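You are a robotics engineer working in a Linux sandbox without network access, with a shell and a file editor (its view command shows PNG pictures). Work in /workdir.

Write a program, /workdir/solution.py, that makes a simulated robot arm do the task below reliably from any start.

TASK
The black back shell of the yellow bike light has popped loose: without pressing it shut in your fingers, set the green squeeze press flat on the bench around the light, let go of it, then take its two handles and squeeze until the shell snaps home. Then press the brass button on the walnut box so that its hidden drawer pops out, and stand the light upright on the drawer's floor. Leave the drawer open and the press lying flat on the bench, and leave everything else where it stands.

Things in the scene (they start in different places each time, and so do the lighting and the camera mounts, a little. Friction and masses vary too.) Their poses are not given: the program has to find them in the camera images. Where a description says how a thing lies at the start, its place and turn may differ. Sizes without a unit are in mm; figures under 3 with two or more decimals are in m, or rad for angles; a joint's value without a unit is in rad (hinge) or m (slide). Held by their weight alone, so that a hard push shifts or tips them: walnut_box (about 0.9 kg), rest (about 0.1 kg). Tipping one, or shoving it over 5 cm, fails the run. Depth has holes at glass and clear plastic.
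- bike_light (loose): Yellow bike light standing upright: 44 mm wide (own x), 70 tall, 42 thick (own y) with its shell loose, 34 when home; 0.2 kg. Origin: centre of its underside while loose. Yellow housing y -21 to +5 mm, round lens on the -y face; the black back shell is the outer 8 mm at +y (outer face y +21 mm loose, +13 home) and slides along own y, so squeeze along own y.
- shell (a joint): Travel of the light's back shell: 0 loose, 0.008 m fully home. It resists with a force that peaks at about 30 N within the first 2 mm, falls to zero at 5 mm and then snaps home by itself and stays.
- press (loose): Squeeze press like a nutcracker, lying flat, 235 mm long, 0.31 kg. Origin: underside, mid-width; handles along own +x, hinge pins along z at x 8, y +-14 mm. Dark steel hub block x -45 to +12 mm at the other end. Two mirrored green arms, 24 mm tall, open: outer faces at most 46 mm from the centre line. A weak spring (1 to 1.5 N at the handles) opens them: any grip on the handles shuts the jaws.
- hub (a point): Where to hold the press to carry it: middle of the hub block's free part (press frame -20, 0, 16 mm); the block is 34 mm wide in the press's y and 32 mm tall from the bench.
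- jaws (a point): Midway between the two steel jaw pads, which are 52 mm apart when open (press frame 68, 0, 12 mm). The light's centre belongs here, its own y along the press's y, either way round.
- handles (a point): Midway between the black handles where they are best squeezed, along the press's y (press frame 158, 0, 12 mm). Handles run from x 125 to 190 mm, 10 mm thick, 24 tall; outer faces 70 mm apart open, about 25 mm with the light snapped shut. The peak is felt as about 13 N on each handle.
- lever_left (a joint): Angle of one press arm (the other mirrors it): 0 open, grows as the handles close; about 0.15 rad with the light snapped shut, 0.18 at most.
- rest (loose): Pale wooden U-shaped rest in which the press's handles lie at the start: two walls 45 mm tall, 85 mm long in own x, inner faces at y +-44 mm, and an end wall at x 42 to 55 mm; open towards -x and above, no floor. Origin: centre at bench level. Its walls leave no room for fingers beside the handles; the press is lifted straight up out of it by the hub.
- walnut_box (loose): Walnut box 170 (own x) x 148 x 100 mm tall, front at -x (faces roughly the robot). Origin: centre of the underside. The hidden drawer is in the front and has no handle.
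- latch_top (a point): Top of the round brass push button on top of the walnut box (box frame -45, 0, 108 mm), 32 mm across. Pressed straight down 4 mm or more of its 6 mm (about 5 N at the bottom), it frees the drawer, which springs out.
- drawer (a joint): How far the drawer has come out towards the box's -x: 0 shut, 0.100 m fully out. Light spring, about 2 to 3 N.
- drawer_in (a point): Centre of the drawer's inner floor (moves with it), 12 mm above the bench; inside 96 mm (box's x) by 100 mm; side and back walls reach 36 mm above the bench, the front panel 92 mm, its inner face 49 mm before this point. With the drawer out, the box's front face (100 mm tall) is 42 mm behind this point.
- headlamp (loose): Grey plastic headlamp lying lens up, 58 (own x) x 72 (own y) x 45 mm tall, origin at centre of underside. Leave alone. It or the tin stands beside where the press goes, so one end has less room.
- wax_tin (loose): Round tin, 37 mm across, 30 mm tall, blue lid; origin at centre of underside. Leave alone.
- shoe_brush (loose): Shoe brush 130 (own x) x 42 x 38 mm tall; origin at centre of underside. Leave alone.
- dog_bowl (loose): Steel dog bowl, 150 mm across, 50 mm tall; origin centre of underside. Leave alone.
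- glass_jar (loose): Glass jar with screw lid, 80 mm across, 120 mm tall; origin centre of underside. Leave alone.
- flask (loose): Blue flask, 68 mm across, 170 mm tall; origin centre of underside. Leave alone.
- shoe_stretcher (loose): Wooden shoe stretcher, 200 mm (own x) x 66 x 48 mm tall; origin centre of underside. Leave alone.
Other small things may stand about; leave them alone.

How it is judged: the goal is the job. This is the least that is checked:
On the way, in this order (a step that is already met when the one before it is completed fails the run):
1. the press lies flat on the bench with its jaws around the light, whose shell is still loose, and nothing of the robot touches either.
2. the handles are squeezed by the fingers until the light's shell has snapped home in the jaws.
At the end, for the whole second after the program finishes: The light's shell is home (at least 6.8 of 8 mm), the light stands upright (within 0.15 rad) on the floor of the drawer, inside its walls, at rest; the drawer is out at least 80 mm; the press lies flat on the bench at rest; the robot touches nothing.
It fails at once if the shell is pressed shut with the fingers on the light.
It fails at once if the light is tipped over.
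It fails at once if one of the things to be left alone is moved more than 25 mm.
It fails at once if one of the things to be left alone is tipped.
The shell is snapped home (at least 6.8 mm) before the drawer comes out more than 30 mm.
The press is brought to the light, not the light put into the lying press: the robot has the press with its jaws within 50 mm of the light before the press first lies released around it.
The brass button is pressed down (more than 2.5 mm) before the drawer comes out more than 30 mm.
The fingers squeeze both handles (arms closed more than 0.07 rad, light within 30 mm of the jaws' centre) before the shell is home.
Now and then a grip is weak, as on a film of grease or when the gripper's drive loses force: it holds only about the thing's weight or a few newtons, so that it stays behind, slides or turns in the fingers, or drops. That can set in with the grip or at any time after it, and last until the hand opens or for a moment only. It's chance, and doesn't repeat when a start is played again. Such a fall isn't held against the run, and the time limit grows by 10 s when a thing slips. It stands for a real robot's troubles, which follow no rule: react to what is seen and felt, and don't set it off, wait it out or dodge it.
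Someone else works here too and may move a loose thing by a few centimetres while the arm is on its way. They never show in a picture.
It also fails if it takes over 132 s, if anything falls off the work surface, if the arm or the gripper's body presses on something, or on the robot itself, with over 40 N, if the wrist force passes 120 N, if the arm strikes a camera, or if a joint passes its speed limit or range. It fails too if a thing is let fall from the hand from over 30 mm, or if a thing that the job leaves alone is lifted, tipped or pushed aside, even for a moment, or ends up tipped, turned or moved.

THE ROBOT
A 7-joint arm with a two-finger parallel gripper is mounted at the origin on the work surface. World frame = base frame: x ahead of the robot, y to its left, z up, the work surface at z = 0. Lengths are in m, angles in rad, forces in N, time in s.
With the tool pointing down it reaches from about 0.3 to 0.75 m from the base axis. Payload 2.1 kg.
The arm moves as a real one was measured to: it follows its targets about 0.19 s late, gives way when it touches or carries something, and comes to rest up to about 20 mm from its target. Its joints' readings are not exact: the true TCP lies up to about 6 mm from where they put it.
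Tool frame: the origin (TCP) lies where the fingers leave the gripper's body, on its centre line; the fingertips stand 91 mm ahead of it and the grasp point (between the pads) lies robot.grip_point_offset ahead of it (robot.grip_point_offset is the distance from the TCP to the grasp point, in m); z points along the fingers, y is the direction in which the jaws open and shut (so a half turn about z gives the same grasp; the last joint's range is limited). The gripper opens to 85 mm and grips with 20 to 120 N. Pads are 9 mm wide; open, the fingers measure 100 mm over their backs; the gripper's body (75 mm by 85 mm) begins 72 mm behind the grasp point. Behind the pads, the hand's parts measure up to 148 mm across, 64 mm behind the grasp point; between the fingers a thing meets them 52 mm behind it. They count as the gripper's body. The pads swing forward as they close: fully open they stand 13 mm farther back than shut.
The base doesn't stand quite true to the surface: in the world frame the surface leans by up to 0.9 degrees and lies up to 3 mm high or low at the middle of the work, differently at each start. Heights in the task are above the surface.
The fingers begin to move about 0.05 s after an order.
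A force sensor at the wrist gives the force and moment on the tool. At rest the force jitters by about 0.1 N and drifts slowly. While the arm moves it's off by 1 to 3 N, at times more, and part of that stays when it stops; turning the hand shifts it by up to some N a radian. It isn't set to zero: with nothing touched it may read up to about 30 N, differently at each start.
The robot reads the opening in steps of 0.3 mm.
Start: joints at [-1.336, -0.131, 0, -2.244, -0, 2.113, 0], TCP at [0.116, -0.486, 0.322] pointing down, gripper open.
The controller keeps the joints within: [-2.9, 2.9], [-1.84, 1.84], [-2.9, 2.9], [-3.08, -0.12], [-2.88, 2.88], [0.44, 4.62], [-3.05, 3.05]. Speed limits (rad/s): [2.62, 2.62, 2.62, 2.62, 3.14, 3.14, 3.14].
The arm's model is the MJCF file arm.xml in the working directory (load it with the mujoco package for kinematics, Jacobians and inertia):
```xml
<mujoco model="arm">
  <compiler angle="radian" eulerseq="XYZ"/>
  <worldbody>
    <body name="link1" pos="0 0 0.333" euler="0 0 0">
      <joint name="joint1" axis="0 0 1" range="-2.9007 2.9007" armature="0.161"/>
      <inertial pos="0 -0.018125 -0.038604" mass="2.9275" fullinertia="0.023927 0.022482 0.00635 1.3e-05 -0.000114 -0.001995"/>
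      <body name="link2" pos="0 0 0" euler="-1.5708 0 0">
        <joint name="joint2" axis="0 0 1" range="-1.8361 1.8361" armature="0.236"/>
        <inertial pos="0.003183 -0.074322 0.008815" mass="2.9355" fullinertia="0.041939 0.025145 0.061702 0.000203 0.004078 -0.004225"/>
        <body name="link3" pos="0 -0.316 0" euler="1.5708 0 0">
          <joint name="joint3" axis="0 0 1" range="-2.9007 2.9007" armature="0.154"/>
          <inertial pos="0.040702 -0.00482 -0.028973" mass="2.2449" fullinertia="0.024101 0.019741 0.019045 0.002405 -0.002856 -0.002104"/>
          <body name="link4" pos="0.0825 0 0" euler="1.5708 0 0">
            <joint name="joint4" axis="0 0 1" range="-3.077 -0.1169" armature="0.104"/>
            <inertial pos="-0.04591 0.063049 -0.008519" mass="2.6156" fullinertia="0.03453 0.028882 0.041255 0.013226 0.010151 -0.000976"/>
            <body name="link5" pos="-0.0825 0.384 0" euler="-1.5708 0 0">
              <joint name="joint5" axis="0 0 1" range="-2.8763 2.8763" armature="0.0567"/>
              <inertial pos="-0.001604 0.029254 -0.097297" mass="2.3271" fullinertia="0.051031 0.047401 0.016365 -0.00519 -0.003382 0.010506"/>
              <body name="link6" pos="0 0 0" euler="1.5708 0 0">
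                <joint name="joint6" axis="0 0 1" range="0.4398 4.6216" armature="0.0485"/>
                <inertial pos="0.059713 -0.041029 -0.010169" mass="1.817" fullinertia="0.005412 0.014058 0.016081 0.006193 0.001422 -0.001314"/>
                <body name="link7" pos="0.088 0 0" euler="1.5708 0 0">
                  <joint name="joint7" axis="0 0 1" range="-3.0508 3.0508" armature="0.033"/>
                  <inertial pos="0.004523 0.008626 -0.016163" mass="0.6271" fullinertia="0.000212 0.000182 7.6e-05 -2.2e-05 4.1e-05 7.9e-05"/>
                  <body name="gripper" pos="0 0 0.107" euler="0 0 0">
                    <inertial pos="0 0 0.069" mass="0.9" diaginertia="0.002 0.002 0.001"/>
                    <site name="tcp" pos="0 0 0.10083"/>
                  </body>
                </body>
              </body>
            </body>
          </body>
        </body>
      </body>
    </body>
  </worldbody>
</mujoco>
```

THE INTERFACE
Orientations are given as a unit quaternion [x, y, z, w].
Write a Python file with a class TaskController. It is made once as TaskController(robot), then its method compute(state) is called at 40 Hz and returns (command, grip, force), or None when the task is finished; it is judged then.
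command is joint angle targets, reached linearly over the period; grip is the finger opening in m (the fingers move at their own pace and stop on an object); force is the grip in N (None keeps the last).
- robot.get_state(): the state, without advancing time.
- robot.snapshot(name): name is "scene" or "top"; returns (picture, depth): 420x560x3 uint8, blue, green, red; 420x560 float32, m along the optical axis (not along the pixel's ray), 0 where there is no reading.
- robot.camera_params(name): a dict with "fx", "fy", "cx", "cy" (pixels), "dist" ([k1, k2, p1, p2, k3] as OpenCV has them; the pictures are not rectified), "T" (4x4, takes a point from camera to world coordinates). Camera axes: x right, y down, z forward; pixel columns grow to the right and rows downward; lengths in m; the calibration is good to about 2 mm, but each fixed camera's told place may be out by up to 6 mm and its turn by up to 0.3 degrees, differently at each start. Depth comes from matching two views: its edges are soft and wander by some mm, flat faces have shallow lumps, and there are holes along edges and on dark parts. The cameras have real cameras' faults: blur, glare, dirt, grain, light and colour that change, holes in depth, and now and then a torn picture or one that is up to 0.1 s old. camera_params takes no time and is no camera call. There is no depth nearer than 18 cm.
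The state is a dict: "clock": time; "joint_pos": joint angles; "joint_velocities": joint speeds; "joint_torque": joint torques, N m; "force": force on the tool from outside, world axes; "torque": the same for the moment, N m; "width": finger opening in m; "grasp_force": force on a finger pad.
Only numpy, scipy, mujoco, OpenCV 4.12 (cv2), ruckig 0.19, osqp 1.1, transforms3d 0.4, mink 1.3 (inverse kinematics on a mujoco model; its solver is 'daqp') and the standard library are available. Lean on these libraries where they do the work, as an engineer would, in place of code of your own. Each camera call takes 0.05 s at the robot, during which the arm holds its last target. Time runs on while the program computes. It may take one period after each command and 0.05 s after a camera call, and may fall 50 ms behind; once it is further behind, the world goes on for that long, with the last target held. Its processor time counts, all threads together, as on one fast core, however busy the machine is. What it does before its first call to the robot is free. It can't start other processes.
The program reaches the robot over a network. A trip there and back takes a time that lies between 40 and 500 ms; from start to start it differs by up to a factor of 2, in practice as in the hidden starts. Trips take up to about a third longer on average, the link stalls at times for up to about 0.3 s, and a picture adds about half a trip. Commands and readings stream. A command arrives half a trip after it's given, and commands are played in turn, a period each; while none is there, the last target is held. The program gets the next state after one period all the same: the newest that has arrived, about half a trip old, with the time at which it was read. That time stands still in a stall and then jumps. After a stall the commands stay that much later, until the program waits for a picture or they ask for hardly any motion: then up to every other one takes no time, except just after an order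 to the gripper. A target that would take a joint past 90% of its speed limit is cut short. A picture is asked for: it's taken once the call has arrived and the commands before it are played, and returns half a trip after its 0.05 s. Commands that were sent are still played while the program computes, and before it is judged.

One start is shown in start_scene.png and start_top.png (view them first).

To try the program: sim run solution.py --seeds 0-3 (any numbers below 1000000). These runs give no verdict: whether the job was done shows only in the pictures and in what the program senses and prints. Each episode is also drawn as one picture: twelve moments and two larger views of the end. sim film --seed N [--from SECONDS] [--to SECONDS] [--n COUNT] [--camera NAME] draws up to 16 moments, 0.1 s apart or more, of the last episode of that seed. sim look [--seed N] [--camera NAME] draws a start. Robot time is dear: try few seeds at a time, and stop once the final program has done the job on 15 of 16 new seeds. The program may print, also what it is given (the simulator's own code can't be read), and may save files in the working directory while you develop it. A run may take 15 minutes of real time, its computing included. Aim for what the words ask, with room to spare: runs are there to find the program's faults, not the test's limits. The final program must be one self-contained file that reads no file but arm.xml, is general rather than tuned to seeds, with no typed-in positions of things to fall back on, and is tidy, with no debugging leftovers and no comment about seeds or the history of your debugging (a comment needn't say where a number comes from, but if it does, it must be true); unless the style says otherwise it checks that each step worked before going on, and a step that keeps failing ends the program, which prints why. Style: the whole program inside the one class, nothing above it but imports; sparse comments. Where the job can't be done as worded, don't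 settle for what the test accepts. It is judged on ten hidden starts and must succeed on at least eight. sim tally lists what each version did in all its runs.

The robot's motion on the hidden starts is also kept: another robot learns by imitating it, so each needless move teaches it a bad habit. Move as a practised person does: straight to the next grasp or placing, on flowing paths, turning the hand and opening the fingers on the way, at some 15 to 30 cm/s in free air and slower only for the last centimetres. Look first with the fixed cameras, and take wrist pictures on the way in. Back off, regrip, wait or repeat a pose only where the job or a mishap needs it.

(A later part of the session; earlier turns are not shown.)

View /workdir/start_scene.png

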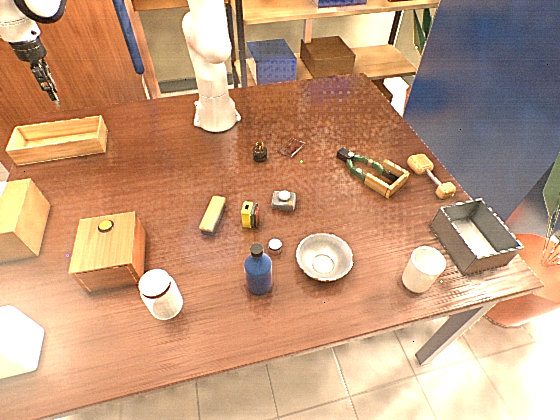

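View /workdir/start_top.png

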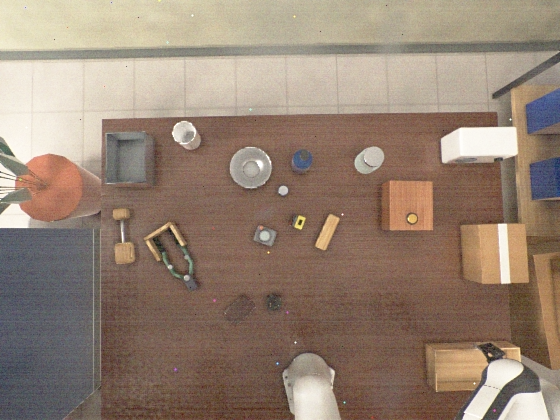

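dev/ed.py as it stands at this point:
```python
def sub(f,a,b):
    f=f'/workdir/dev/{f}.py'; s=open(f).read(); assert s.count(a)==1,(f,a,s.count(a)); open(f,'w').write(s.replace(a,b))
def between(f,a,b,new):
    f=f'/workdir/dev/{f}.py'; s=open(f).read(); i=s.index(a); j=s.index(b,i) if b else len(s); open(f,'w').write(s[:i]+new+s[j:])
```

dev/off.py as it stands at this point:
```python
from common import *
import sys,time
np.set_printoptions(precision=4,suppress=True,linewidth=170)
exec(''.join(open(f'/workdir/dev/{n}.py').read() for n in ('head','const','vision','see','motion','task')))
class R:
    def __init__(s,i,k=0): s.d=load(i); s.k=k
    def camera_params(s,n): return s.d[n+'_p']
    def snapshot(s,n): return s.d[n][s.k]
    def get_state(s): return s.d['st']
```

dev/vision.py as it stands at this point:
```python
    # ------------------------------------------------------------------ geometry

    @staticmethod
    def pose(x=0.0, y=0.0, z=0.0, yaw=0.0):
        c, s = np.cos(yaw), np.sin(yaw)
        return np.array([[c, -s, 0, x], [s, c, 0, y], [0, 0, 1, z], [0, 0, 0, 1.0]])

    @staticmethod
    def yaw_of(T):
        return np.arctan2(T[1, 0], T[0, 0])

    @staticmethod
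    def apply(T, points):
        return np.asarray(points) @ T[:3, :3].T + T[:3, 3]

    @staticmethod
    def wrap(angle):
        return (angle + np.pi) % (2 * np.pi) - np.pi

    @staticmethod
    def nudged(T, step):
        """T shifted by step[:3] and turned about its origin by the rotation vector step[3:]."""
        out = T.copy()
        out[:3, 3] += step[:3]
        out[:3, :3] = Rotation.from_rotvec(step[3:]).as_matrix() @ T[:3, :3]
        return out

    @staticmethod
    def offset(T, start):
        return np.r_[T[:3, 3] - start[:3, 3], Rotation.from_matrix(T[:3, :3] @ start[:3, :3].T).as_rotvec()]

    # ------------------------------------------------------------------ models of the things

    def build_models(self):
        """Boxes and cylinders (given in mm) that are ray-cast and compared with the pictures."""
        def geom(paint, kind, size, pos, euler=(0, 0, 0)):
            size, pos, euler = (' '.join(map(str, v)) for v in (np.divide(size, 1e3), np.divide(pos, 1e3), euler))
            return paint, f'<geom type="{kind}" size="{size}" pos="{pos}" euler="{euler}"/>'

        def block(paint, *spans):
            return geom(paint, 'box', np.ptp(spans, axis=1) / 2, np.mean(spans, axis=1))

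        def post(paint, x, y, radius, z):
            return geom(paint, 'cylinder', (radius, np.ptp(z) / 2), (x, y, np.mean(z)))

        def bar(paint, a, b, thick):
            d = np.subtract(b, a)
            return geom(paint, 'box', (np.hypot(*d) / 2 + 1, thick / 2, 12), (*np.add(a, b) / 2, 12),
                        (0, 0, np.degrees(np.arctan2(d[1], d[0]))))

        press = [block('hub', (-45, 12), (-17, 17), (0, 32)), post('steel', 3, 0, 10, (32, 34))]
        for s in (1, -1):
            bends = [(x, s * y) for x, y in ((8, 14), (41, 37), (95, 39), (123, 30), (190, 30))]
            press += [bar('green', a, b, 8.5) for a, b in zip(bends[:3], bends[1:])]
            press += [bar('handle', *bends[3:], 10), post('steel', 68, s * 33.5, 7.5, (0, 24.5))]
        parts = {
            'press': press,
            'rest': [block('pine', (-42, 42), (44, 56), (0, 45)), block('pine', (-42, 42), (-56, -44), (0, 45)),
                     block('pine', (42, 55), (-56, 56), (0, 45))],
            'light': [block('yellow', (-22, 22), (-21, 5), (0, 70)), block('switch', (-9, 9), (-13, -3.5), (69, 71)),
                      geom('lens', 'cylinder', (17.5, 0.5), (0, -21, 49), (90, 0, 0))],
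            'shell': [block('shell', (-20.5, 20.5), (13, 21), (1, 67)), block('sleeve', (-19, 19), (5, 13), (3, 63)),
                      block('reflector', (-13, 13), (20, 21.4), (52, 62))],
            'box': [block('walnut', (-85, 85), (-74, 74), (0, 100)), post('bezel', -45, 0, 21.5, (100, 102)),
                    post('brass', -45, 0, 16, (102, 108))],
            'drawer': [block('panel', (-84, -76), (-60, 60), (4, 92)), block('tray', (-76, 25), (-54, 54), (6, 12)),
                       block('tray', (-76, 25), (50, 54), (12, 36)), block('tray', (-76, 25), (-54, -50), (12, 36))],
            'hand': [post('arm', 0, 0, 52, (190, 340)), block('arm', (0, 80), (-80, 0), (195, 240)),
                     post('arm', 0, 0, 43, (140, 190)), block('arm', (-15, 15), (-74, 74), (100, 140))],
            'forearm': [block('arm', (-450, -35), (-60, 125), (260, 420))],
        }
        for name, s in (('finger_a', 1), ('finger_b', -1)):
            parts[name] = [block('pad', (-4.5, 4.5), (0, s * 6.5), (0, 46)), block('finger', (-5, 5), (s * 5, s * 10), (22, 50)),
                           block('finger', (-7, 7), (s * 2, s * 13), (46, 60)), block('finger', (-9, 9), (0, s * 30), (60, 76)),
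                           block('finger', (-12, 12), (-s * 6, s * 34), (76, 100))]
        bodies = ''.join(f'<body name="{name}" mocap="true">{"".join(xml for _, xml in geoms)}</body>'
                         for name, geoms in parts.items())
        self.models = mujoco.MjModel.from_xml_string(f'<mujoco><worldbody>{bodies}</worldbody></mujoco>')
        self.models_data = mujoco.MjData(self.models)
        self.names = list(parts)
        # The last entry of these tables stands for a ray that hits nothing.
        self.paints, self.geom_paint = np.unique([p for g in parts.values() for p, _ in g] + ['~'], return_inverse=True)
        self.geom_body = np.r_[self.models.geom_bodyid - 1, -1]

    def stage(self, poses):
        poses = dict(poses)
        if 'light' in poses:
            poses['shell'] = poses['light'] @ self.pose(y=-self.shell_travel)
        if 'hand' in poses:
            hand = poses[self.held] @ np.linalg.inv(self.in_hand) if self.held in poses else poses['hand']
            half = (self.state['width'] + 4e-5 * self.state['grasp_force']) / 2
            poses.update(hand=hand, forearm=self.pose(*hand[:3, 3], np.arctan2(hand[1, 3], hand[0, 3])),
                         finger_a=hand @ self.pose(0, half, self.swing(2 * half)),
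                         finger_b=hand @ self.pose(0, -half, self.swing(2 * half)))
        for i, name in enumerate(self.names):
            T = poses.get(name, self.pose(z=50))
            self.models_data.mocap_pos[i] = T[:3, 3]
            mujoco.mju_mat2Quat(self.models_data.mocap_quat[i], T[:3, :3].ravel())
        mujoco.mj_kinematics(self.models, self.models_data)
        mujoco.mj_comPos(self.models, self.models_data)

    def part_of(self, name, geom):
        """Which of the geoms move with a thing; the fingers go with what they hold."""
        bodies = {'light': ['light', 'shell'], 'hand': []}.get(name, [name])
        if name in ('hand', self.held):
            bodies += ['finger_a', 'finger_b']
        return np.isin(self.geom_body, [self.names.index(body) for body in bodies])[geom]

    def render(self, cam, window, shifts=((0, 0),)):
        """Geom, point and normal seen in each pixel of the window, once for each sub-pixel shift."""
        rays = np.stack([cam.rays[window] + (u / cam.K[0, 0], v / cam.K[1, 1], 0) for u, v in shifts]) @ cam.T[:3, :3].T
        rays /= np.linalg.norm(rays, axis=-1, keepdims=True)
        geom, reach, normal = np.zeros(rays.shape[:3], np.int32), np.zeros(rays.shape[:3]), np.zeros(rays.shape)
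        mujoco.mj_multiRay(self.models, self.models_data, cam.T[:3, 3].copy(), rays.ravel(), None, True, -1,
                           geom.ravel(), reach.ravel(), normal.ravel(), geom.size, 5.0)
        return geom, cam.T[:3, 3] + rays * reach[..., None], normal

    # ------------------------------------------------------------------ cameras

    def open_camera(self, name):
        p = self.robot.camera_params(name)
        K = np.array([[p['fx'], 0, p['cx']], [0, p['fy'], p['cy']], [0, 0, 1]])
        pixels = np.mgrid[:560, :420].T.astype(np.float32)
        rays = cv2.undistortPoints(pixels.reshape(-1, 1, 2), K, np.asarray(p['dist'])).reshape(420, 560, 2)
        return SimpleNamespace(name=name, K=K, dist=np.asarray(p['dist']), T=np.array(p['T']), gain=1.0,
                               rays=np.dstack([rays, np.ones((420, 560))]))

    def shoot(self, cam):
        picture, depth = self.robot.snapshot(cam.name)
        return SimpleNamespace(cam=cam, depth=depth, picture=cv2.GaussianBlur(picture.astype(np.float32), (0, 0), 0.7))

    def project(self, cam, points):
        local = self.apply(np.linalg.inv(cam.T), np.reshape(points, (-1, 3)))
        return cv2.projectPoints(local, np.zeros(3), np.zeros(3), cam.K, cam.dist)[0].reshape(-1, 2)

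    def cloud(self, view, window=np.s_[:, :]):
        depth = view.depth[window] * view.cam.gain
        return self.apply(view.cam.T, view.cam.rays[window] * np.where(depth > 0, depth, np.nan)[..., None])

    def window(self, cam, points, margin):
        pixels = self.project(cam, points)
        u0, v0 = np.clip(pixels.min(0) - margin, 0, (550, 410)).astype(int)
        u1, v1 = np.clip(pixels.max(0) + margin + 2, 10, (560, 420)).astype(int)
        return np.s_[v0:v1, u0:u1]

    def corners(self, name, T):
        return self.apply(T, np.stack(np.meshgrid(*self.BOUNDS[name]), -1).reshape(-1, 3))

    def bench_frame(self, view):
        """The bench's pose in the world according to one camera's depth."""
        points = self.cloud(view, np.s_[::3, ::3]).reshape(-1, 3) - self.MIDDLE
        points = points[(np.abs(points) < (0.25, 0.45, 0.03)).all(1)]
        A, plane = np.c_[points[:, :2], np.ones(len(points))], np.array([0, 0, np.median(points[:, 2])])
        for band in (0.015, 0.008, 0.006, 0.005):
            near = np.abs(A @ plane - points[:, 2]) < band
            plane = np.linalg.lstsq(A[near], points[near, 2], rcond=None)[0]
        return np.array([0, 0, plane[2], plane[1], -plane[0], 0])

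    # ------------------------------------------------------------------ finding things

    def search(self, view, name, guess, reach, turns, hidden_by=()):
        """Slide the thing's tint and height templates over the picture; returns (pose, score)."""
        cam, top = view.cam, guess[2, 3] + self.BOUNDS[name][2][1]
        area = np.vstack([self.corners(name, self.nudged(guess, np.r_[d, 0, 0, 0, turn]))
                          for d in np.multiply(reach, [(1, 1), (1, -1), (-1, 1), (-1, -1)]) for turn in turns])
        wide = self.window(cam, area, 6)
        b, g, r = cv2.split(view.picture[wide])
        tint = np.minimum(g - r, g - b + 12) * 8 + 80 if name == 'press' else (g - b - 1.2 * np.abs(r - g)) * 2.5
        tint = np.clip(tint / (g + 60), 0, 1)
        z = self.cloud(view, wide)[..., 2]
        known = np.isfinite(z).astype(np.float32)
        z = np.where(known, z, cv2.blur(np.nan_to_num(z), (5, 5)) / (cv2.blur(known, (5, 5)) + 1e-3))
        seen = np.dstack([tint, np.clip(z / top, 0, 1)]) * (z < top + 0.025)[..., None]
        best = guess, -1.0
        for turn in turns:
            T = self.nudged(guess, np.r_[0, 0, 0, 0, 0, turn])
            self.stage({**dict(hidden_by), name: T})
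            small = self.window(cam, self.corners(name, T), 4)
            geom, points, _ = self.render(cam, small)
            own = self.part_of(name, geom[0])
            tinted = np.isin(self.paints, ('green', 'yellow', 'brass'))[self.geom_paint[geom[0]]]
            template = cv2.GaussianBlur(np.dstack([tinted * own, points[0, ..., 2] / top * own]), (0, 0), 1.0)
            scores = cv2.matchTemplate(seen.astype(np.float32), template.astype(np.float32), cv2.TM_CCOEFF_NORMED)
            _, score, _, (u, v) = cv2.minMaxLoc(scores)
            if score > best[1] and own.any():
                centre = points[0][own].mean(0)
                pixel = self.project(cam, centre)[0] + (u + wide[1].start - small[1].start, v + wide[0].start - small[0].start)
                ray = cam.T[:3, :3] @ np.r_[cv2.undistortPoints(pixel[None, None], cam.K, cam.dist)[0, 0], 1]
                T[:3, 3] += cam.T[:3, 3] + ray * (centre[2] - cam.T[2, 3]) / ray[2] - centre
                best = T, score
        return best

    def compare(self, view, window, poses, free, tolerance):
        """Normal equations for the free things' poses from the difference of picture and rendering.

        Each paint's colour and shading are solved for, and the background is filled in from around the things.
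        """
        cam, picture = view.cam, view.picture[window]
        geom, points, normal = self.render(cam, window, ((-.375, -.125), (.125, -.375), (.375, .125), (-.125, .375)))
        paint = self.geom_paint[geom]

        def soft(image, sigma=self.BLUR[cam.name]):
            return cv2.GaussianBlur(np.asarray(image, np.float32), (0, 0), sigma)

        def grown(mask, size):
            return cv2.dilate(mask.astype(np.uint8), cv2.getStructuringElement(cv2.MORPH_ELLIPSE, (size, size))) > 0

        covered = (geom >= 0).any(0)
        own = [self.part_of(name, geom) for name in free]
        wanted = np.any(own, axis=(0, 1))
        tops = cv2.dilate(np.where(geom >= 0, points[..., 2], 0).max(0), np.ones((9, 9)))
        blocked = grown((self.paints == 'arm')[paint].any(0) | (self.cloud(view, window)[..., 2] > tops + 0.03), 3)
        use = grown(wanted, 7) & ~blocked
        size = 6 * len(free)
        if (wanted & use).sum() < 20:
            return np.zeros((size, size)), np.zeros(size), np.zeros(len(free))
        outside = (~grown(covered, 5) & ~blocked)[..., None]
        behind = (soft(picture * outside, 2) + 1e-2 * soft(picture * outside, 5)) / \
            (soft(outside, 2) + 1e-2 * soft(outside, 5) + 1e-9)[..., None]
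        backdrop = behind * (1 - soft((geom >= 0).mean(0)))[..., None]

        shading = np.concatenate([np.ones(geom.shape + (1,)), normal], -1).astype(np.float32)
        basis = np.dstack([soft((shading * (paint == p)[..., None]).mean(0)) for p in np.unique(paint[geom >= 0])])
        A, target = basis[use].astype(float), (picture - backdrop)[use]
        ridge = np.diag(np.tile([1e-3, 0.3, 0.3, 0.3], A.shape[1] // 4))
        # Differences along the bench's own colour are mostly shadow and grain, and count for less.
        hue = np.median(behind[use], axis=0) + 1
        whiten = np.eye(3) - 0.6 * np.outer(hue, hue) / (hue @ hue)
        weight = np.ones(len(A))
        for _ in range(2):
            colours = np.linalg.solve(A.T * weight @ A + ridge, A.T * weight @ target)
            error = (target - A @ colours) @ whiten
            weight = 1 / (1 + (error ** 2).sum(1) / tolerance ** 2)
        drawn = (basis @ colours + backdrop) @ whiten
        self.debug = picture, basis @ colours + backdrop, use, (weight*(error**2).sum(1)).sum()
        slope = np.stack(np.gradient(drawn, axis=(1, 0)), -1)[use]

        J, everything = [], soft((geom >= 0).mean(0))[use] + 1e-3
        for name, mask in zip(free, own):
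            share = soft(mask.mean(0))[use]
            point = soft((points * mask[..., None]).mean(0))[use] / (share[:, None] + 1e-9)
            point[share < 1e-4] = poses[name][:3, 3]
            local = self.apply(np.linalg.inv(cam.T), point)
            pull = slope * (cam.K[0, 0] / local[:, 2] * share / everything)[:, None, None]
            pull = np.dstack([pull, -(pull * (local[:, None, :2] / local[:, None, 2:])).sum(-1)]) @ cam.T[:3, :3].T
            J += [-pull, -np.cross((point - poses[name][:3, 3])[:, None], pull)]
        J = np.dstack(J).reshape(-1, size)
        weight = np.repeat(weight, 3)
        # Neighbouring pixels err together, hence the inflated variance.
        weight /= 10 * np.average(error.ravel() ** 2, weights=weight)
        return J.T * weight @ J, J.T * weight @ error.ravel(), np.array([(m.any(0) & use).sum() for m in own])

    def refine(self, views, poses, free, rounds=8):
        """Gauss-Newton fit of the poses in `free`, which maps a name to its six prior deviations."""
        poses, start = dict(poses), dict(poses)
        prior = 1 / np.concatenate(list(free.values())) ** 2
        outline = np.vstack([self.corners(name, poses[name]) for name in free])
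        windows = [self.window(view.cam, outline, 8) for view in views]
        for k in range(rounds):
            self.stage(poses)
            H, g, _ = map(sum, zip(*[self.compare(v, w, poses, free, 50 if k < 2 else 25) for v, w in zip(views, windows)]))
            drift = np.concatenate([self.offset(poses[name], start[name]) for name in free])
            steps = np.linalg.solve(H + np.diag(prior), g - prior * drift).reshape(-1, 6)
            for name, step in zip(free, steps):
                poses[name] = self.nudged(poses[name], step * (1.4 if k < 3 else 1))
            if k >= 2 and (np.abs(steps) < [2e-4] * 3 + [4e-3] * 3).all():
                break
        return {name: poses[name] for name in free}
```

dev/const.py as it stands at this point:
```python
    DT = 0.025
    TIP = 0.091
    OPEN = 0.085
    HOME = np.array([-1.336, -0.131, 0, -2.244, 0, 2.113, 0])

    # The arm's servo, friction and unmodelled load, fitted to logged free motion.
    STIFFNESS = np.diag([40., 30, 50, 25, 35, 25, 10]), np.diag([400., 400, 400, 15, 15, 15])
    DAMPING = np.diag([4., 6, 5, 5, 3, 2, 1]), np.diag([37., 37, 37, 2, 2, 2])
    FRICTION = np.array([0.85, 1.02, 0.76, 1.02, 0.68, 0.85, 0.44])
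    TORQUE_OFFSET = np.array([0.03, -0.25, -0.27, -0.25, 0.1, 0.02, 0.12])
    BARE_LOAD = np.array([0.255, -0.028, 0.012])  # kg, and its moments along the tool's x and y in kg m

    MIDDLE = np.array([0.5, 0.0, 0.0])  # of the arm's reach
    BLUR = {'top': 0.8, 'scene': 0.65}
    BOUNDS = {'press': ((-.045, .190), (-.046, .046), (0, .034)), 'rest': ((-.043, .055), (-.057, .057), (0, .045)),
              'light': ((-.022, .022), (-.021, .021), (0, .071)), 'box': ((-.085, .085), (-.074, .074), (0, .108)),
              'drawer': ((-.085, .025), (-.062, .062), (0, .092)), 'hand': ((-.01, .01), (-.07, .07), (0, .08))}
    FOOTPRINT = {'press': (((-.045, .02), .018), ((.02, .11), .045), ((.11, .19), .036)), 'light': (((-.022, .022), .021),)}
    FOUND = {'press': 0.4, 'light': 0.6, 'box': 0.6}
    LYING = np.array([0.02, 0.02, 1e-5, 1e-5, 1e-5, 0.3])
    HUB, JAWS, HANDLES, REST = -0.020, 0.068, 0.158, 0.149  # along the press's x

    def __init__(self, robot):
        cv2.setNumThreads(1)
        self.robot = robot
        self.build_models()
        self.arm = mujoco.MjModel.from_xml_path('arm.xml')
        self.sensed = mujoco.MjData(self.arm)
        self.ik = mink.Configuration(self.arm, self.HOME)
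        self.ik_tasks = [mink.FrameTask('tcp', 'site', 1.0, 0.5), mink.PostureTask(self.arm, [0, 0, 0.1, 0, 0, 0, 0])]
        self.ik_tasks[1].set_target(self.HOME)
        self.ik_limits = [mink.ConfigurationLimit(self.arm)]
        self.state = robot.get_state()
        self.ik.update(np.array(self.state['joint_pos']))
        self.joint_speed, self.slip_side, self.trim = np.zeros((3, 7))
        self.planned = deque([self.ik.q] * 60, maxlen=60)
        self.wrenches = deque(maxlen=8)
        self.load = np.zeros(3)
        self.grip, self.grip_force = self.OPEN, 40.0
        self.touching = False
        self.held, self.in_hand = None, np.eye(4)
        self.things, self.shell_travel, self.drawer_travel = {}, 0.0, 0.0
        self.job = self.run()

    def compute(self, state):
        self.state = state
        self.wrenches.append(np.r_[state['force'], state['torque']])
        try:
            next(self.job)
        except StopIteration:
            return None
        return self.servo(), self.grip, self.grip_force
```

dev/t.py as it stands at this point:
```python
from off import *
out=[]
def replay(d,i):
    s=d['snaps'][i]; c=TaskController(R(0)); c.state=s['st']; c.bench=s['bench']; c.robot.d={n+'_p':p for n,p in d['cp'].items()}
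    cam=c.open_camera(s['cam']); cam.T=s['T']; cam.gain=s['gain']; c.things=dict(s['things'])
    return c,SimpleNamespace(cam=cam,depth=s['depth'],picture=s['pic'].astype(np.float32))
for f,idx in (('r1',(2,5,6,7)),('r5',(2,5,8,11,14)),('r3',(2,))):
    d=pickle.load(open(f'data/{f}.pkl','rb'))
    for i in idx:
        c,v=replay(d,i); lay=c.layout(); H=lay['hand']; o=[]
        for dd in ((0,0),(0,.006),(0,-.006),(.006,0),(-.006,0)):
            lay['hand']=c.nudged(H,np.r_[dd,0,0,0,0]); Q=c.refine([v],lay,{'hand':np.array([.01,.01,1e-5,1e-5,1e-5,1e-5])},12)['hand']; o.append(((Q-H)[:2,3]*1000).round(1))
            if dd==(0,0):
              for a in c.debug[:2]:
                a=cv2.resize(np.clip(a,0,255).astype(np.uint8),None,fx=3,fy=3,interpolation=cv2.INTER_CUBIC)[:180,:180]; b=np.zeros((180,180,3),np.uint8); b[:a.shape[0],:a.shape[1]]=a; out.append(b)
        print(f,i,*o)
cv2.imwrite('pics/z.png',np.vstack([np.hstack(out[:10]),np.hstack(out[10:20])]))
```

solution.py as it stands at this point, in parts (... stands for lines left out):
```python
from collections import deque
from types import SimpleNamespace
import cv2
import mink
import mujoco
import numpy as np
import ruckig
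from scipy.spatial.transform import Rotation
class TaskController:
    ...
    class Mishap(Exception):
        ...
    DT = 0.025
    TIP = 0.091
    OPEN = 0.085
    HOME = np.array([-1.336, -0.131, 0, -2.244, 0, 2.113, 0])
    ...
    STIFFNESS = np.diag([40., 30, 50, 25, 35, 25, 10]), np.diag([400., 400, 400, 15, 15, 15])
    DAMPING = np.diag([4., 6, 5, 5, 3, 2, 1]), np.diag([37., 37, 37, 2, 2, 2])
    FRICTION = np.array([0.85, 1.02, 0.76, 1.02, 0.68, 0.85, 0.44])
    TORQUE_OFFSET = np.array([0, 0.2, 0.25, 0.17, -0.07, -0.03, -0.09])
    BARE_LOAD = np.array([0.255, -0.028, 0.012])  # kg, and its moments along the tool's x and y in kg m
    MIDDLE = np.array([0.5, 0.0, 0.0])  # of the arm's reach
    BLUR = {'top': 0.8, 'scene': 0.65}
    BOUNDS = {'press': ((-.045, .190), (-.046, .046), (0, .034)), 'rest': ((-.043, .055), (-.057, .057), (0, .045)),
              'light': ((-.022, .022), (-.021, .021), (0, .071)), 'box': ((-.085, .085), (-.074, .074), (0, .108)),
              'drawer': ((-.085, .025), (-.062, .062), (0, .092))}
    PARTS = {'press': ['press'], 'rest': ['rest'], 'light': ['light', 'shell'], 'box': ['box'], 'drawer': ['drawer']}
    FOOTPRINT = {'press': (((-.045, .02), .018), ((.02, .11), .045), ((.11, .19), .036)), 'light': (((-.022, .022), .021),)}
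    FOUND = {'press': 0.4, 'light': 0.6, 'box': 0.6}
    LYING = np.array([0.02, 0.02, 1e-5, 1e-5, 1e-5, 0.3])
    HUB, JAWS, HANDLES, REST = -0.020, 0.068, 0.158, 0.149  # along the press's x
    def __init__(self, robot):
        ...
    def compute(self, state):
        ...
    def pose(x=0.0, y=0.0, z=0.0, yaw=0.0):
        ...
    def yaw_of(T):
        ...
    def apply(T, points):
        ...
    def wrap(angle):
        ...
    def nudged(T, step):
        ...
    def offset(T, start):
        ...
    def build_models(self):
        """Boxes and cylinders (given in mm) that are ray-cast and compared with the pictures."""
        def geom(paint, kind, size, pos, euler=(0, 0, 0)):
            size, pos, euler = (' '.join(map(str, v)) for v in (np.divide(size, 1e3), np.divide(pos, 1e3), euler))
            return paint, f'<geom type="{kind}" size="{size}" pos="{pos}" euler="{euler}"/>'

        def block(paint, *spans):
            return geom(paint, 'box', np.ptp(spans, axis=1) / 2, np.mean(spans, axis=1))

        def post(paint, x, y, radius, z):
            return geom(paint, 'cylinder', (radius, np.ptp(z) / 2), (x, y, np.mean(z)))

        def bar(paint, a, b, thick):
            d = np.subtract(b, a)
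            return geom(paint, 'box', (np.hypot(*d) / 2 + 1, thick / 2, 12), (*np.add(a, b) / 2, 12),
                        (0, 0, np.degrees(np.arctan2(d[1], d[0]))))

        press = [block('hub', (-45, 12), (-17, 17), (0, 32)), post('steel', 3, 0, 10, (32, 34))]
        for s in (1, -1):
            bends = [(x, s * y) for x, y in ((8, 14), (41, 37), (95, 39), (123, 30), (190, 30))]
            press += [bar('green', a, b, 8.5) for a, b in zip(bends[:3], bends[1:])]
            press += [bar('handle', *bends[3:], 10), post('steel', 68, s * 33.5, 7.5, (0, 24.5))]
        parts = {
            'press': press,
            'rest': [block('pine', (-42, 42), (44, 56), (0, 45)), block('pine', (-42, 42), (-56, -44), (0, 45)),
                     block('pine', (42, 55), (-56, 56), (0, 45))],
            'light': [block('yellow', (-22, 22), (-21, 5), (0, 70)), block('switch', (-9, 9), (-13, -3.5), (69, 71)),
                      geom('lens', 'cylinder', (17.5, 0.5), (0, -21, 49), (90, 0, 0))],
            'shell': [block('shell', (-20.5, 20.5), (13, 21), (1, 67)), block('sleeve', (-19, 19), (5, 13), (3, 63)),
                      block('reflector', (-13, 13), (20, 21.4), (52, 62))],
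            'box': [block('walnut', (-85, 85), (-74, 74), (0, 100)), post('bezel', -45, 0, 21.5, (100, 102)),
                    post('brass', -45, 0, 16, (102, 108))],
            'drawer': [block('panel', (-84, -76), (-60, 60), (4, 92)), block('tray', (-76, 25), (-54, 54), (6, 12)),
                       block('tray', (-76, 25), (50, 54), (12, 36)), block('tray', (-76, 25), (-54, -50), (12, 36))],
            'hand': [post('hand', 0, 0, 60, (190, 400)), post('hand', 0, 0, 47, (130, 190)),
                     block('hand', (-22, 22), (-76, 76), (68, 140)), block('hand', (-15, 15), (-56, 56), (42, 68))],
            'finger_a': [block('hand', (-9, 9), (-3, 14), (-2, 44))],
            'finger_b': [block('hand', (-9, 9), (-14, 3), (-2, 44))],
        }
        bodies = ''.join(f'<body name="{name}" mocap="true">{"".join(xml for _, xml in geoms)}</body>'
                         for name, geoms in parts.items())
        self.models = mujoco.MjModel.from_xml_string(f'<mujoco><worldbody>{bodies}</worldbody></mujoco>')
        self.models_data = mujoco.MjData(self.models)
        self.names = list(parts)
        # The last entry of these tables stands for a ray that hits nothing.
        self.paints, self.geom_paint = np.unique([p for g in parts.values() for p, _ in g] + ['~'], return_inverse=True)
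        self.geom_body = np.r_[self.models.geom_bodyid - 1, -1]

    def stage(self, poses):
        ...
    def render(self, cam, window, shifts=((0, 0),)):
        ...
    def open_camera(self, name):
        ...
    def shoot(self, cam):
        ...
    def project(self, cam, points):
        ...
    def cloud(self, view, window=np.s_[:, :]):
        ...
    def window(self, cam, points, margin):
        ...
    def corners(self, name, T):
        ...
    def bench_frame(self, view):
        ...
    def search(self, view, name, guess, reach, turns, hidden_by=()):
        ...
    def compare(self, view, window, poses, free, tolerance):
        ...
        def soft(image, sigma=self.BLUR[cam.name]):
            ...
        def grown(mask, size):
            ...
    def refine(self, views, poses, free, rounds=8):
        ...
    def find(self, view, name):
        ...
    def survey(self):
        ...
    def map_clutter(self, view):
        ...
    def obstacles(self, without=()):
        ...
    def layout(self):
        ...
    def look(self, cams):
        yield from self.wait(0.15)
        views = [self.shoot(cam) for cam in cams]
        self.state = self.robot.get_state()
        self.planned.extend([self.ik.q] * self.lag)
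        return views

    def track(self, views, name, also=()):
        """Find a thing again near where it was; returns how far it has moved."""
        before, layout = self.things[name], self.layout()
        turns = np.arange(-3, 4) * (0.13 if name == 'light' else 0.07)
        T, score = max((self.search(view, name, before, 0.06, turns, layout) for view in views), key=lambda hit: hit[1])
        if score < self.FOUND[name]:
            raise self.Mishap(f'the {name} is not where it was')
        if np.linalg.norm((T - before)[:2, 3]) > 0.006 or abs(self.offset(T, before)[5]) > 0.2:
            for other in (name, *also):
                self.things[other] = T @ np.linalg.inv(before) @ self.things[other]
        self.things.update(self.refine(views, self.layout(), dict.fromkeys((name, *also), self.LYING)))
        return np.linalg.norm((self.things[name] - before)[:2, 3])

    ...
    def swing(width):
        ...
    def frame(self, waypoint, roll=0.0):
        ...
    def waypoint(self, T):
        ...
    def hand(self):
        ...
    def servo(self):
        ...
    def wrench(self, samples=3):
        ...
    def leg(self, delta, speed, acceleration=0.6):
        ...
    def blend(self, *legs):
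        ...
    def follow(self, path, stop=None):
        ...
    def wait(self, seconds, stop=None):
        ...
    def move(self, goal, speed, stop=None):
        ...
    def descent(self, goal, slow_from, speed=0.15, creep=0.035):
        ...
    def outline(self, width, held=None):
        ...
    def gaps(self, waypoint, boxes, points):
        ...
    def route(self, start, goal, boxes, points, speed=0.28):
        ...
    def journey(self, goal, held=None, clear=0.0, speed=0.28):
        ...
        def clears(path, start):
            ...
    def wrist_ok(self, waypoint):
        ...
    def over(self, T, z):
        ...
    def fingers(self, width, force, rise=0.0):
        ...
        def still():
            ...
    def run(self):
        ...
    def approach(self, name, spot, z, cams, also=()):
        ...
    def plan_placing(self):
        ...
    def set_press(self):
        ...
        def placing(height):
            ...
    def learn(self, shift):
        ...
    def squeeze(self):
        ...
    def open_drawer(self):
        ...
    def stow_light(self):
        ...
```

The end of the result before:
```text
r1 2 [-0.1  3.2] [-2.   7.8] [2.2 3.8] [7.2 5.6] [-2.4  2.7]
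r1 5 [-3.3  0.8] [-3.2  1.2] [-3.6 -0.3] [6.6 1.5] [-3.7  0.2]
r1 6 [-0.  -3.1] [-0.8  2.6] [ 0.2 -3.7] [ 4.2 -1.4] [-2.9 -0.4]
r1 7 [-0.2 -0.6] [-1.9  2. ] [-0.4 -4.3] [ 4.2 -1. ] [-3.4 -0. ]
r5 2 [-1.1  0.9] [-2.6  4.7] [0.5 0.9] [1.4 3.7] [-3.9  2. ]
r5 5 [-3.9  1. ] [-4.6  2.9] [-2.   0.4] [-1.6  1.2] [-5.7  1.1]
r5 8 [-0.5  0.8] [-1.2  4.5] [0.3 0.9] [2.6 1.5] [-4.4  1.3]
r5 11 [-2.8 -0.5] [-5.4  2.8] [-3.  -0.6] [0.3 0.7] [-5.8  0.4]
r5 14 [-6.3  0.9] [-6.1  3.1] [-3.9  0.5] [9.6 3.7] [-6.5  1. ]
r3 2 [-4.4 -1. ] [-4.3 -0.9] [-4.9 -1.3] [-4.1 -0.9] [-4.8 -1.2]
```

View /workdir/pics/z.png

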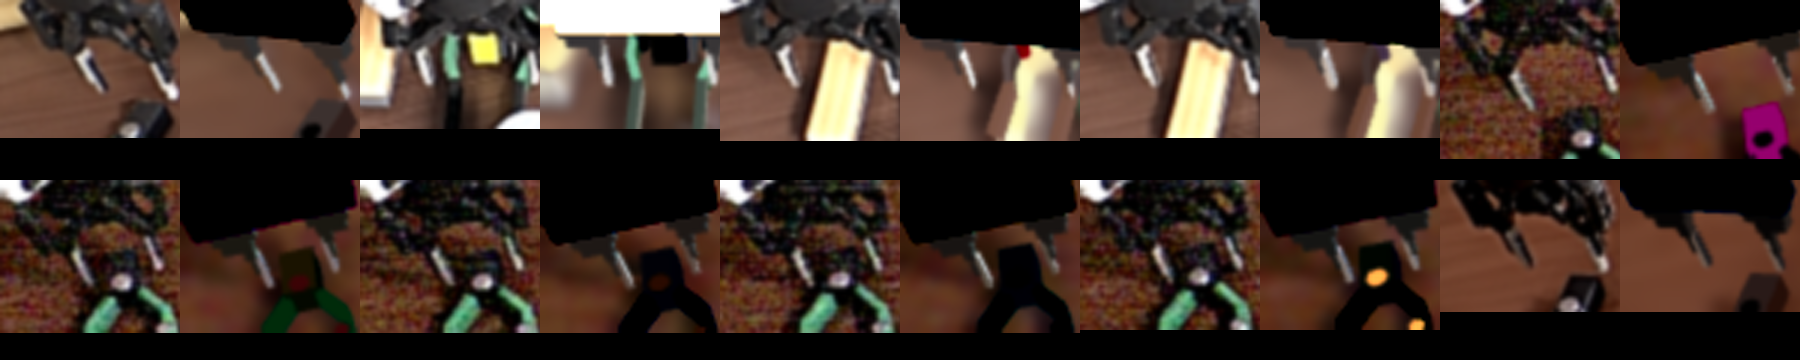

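```bash
cd /workdir; export OMP_NUM_THREADS=1 OPENBLAS_NUM_THREADS=1; cd dev; python - <<'E'
from ed import *
between('vision',"            'hand': [post","        bodies = ''","""            'hand': [post('arm', 0, 0, 52, (190, 340)), block('arm', (0, 80), (-80, 0), (195, 240)),
                     post('arm', 0, 0, 43, (130, 190)), block('arm', (-18, 18), (-74, 74), (80, 140))],
            'forearm': [block('arm', (-450, -35), (-60, 125), (260, 420))],
        }
        for name, s in (('finger_a', 1), ('finger_b', -1)):
            parts[name] = [block('pad', (-4.5, 4.5), (0, s * 6.5), (0, 46)), block('finger', (-5, 5), (s * 5, s * 10), (22, 50)),
                           block('arm', (-10, 10), (0, s * 30), (56, 80))]
""")
sub('const',", 'hand': ((-.07, .07), (0, .08))}" if 0 else ", 'hand': ((-.01, .01), (-.07, .07), (0, .08))}","}")
sub('vision',"""        bodies = {'light': ['light', 'shell'], 'hand': []}.get(name, [name])
        if name in ('hand', self.held):
""","""        bodies = ['light', 'shell'] if name == 'light' else [name]
        if name == self.held:
""")
sub('see',"    def track(","""    def hand_error(self, view):
        \"\"\"How far the hand stands beside its reading across this view, from the mirror symmetry of its fingers.\"\"\"
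        hand = self.hand()
        side = np.cross((0, 0, 1), view.cam.T[:3, 3] - hand[:3, 3])
        side /= np.linalg.norm(side)
        u, z = np.meshgrid(np.arange(-90, 91) * 1e-3, np.arange(10, 95, 2) * 1e-3)
        pixels = self.project(view.cam, hand[:3, 3] + u[..., None] * side + z[..., None] * hand[:3, 2])
        b, g, r = cv2.split(cv2.remap(view.picture, pixels.reshape(*u.shape, 2).astype(np.float32), None, cv2.INTER_LINEAR))
        redness = cv2.GaussianBlur(r - (g + b) / 2, (0, 0), 1.5)
        redness = np.clip(redness, 0, np.percentile(redness, 65))
        scores = cv2.matchTemplate(redness, redness[:, 150:29:-1].copy() if 0 else redness[:, ::-1][:, 26:-26].copy(), cv2.TM_CCOEFF_NORMED)[0]
        return side * (scores.argmax() - 26) * 0.5e-3, scores.max()

    def track(""")
E
cd ..; cat > dev/rp.py <<'E'
from off import *
def replay(d,i):
    s=d['snaps'][i]; c=TaskController(R(0)); c.state=s['st']; c.bench=s['bench']; c.robot.d={n+'_p':p for n,p in d['cp'].items()}
    cam=c.open_camera(s['cam']); cam.T=s['T']; cam.gain=s['gain']; c.things=dict(s['things']); c.shell_travel=s['shell']; c.drawer_travel=s['drawer']
    if s['in_hand'] is not None: c.in_hand=s['in_hand']
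    c.held=s.get('held')
    return c,SimpleNamespace(cam=cam,depth=s['depth'],picture=s['pic'].astype(np.float32))
E
cat > dev/t.py <<'E'
from rp import *
for f in ('r1','r5','r3'):
    d=pickle.load(open(f'data/{f}.pkl','rb'))
    for i,s in enumerate(d['snaps']):
        if i<2 or s['cam']=='top': continue
        c,v=replay(d,i); e,sc=c.hand_error(v); print(f,i,round(s['st']['width'],3),(e*1000).round(1),round(sc,2))
E
python dev/t.py
```

```text
r1 2 0.07 [-4.2 12.3  0. ] 0.44
r1 4 0.031 [ 0.6  5.  -0. ] 0.83
r1 5 0.085 [ 0.3  5.  -0. ] 0.85
r1 6 0.085 [-0.5  7.   0. ] 0.07
r1 7 0.085 [-0.6  7.5  0. ] 0.13
r1 8 0.085 [-0.5  7.   0. ] 0.04
r1 9 0.085 [ 0.4  7.  -0. ] 0.78
r1 10 0.085 [-0.5  7.   0. ] 0.09
r1 11 0.085 [-0.6  7.5  0. ] 0.11
r5 2 0.07 [-1.1  3.8  0. ] 0.7
r5 3 0.029 [-1.1  3.8  0. ] 0.81
r5 4 0.029 [-1.1  3.8  0. ] 0.85
r5 5 0.06 [-1.7  5.8  0. ] 0.65
r5 6 0.032 [-1.1  3.8  0. ] 0.84
r5 7 0.032 [-1.1  3.8  0. ] 0.8
r5 8 0.06 [-1.2  4.3  0. ] 0.63
r5 9 0.03 [-1.2  4.3  0. ] 0.81
r5 10 0.03 [-1.2  4.3  0. ] 0.78
r5 11 0.06 [-1.2  4.3  0. ] 0.52
r5 12 0.032 [-1.2  4.3  0. ] 0.77
r5 13 0.032 [-1.2  4.3  0. ] 0.75
r5 14 0.06 [-1.5  5.3  0. ] 0.5
r5 15 0.03 [-1.2  4.3  0. ] 0.75
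r5 16 0.03 [-1.3  4.8  0. ] 0.72
r5 17 0.06 [-1.3  4.8  0. ] 0.42
r5 18 0.033 [-1.3  4.8  0. ] 0.68
r5 19 0.033 [-1.2  4.3  0. ] 0.7
r5 20 0.06 [-1.4  5.3  0. ] 0.41
r3 2 0.07 [-1.7  5.7  0. ] 0.26
```

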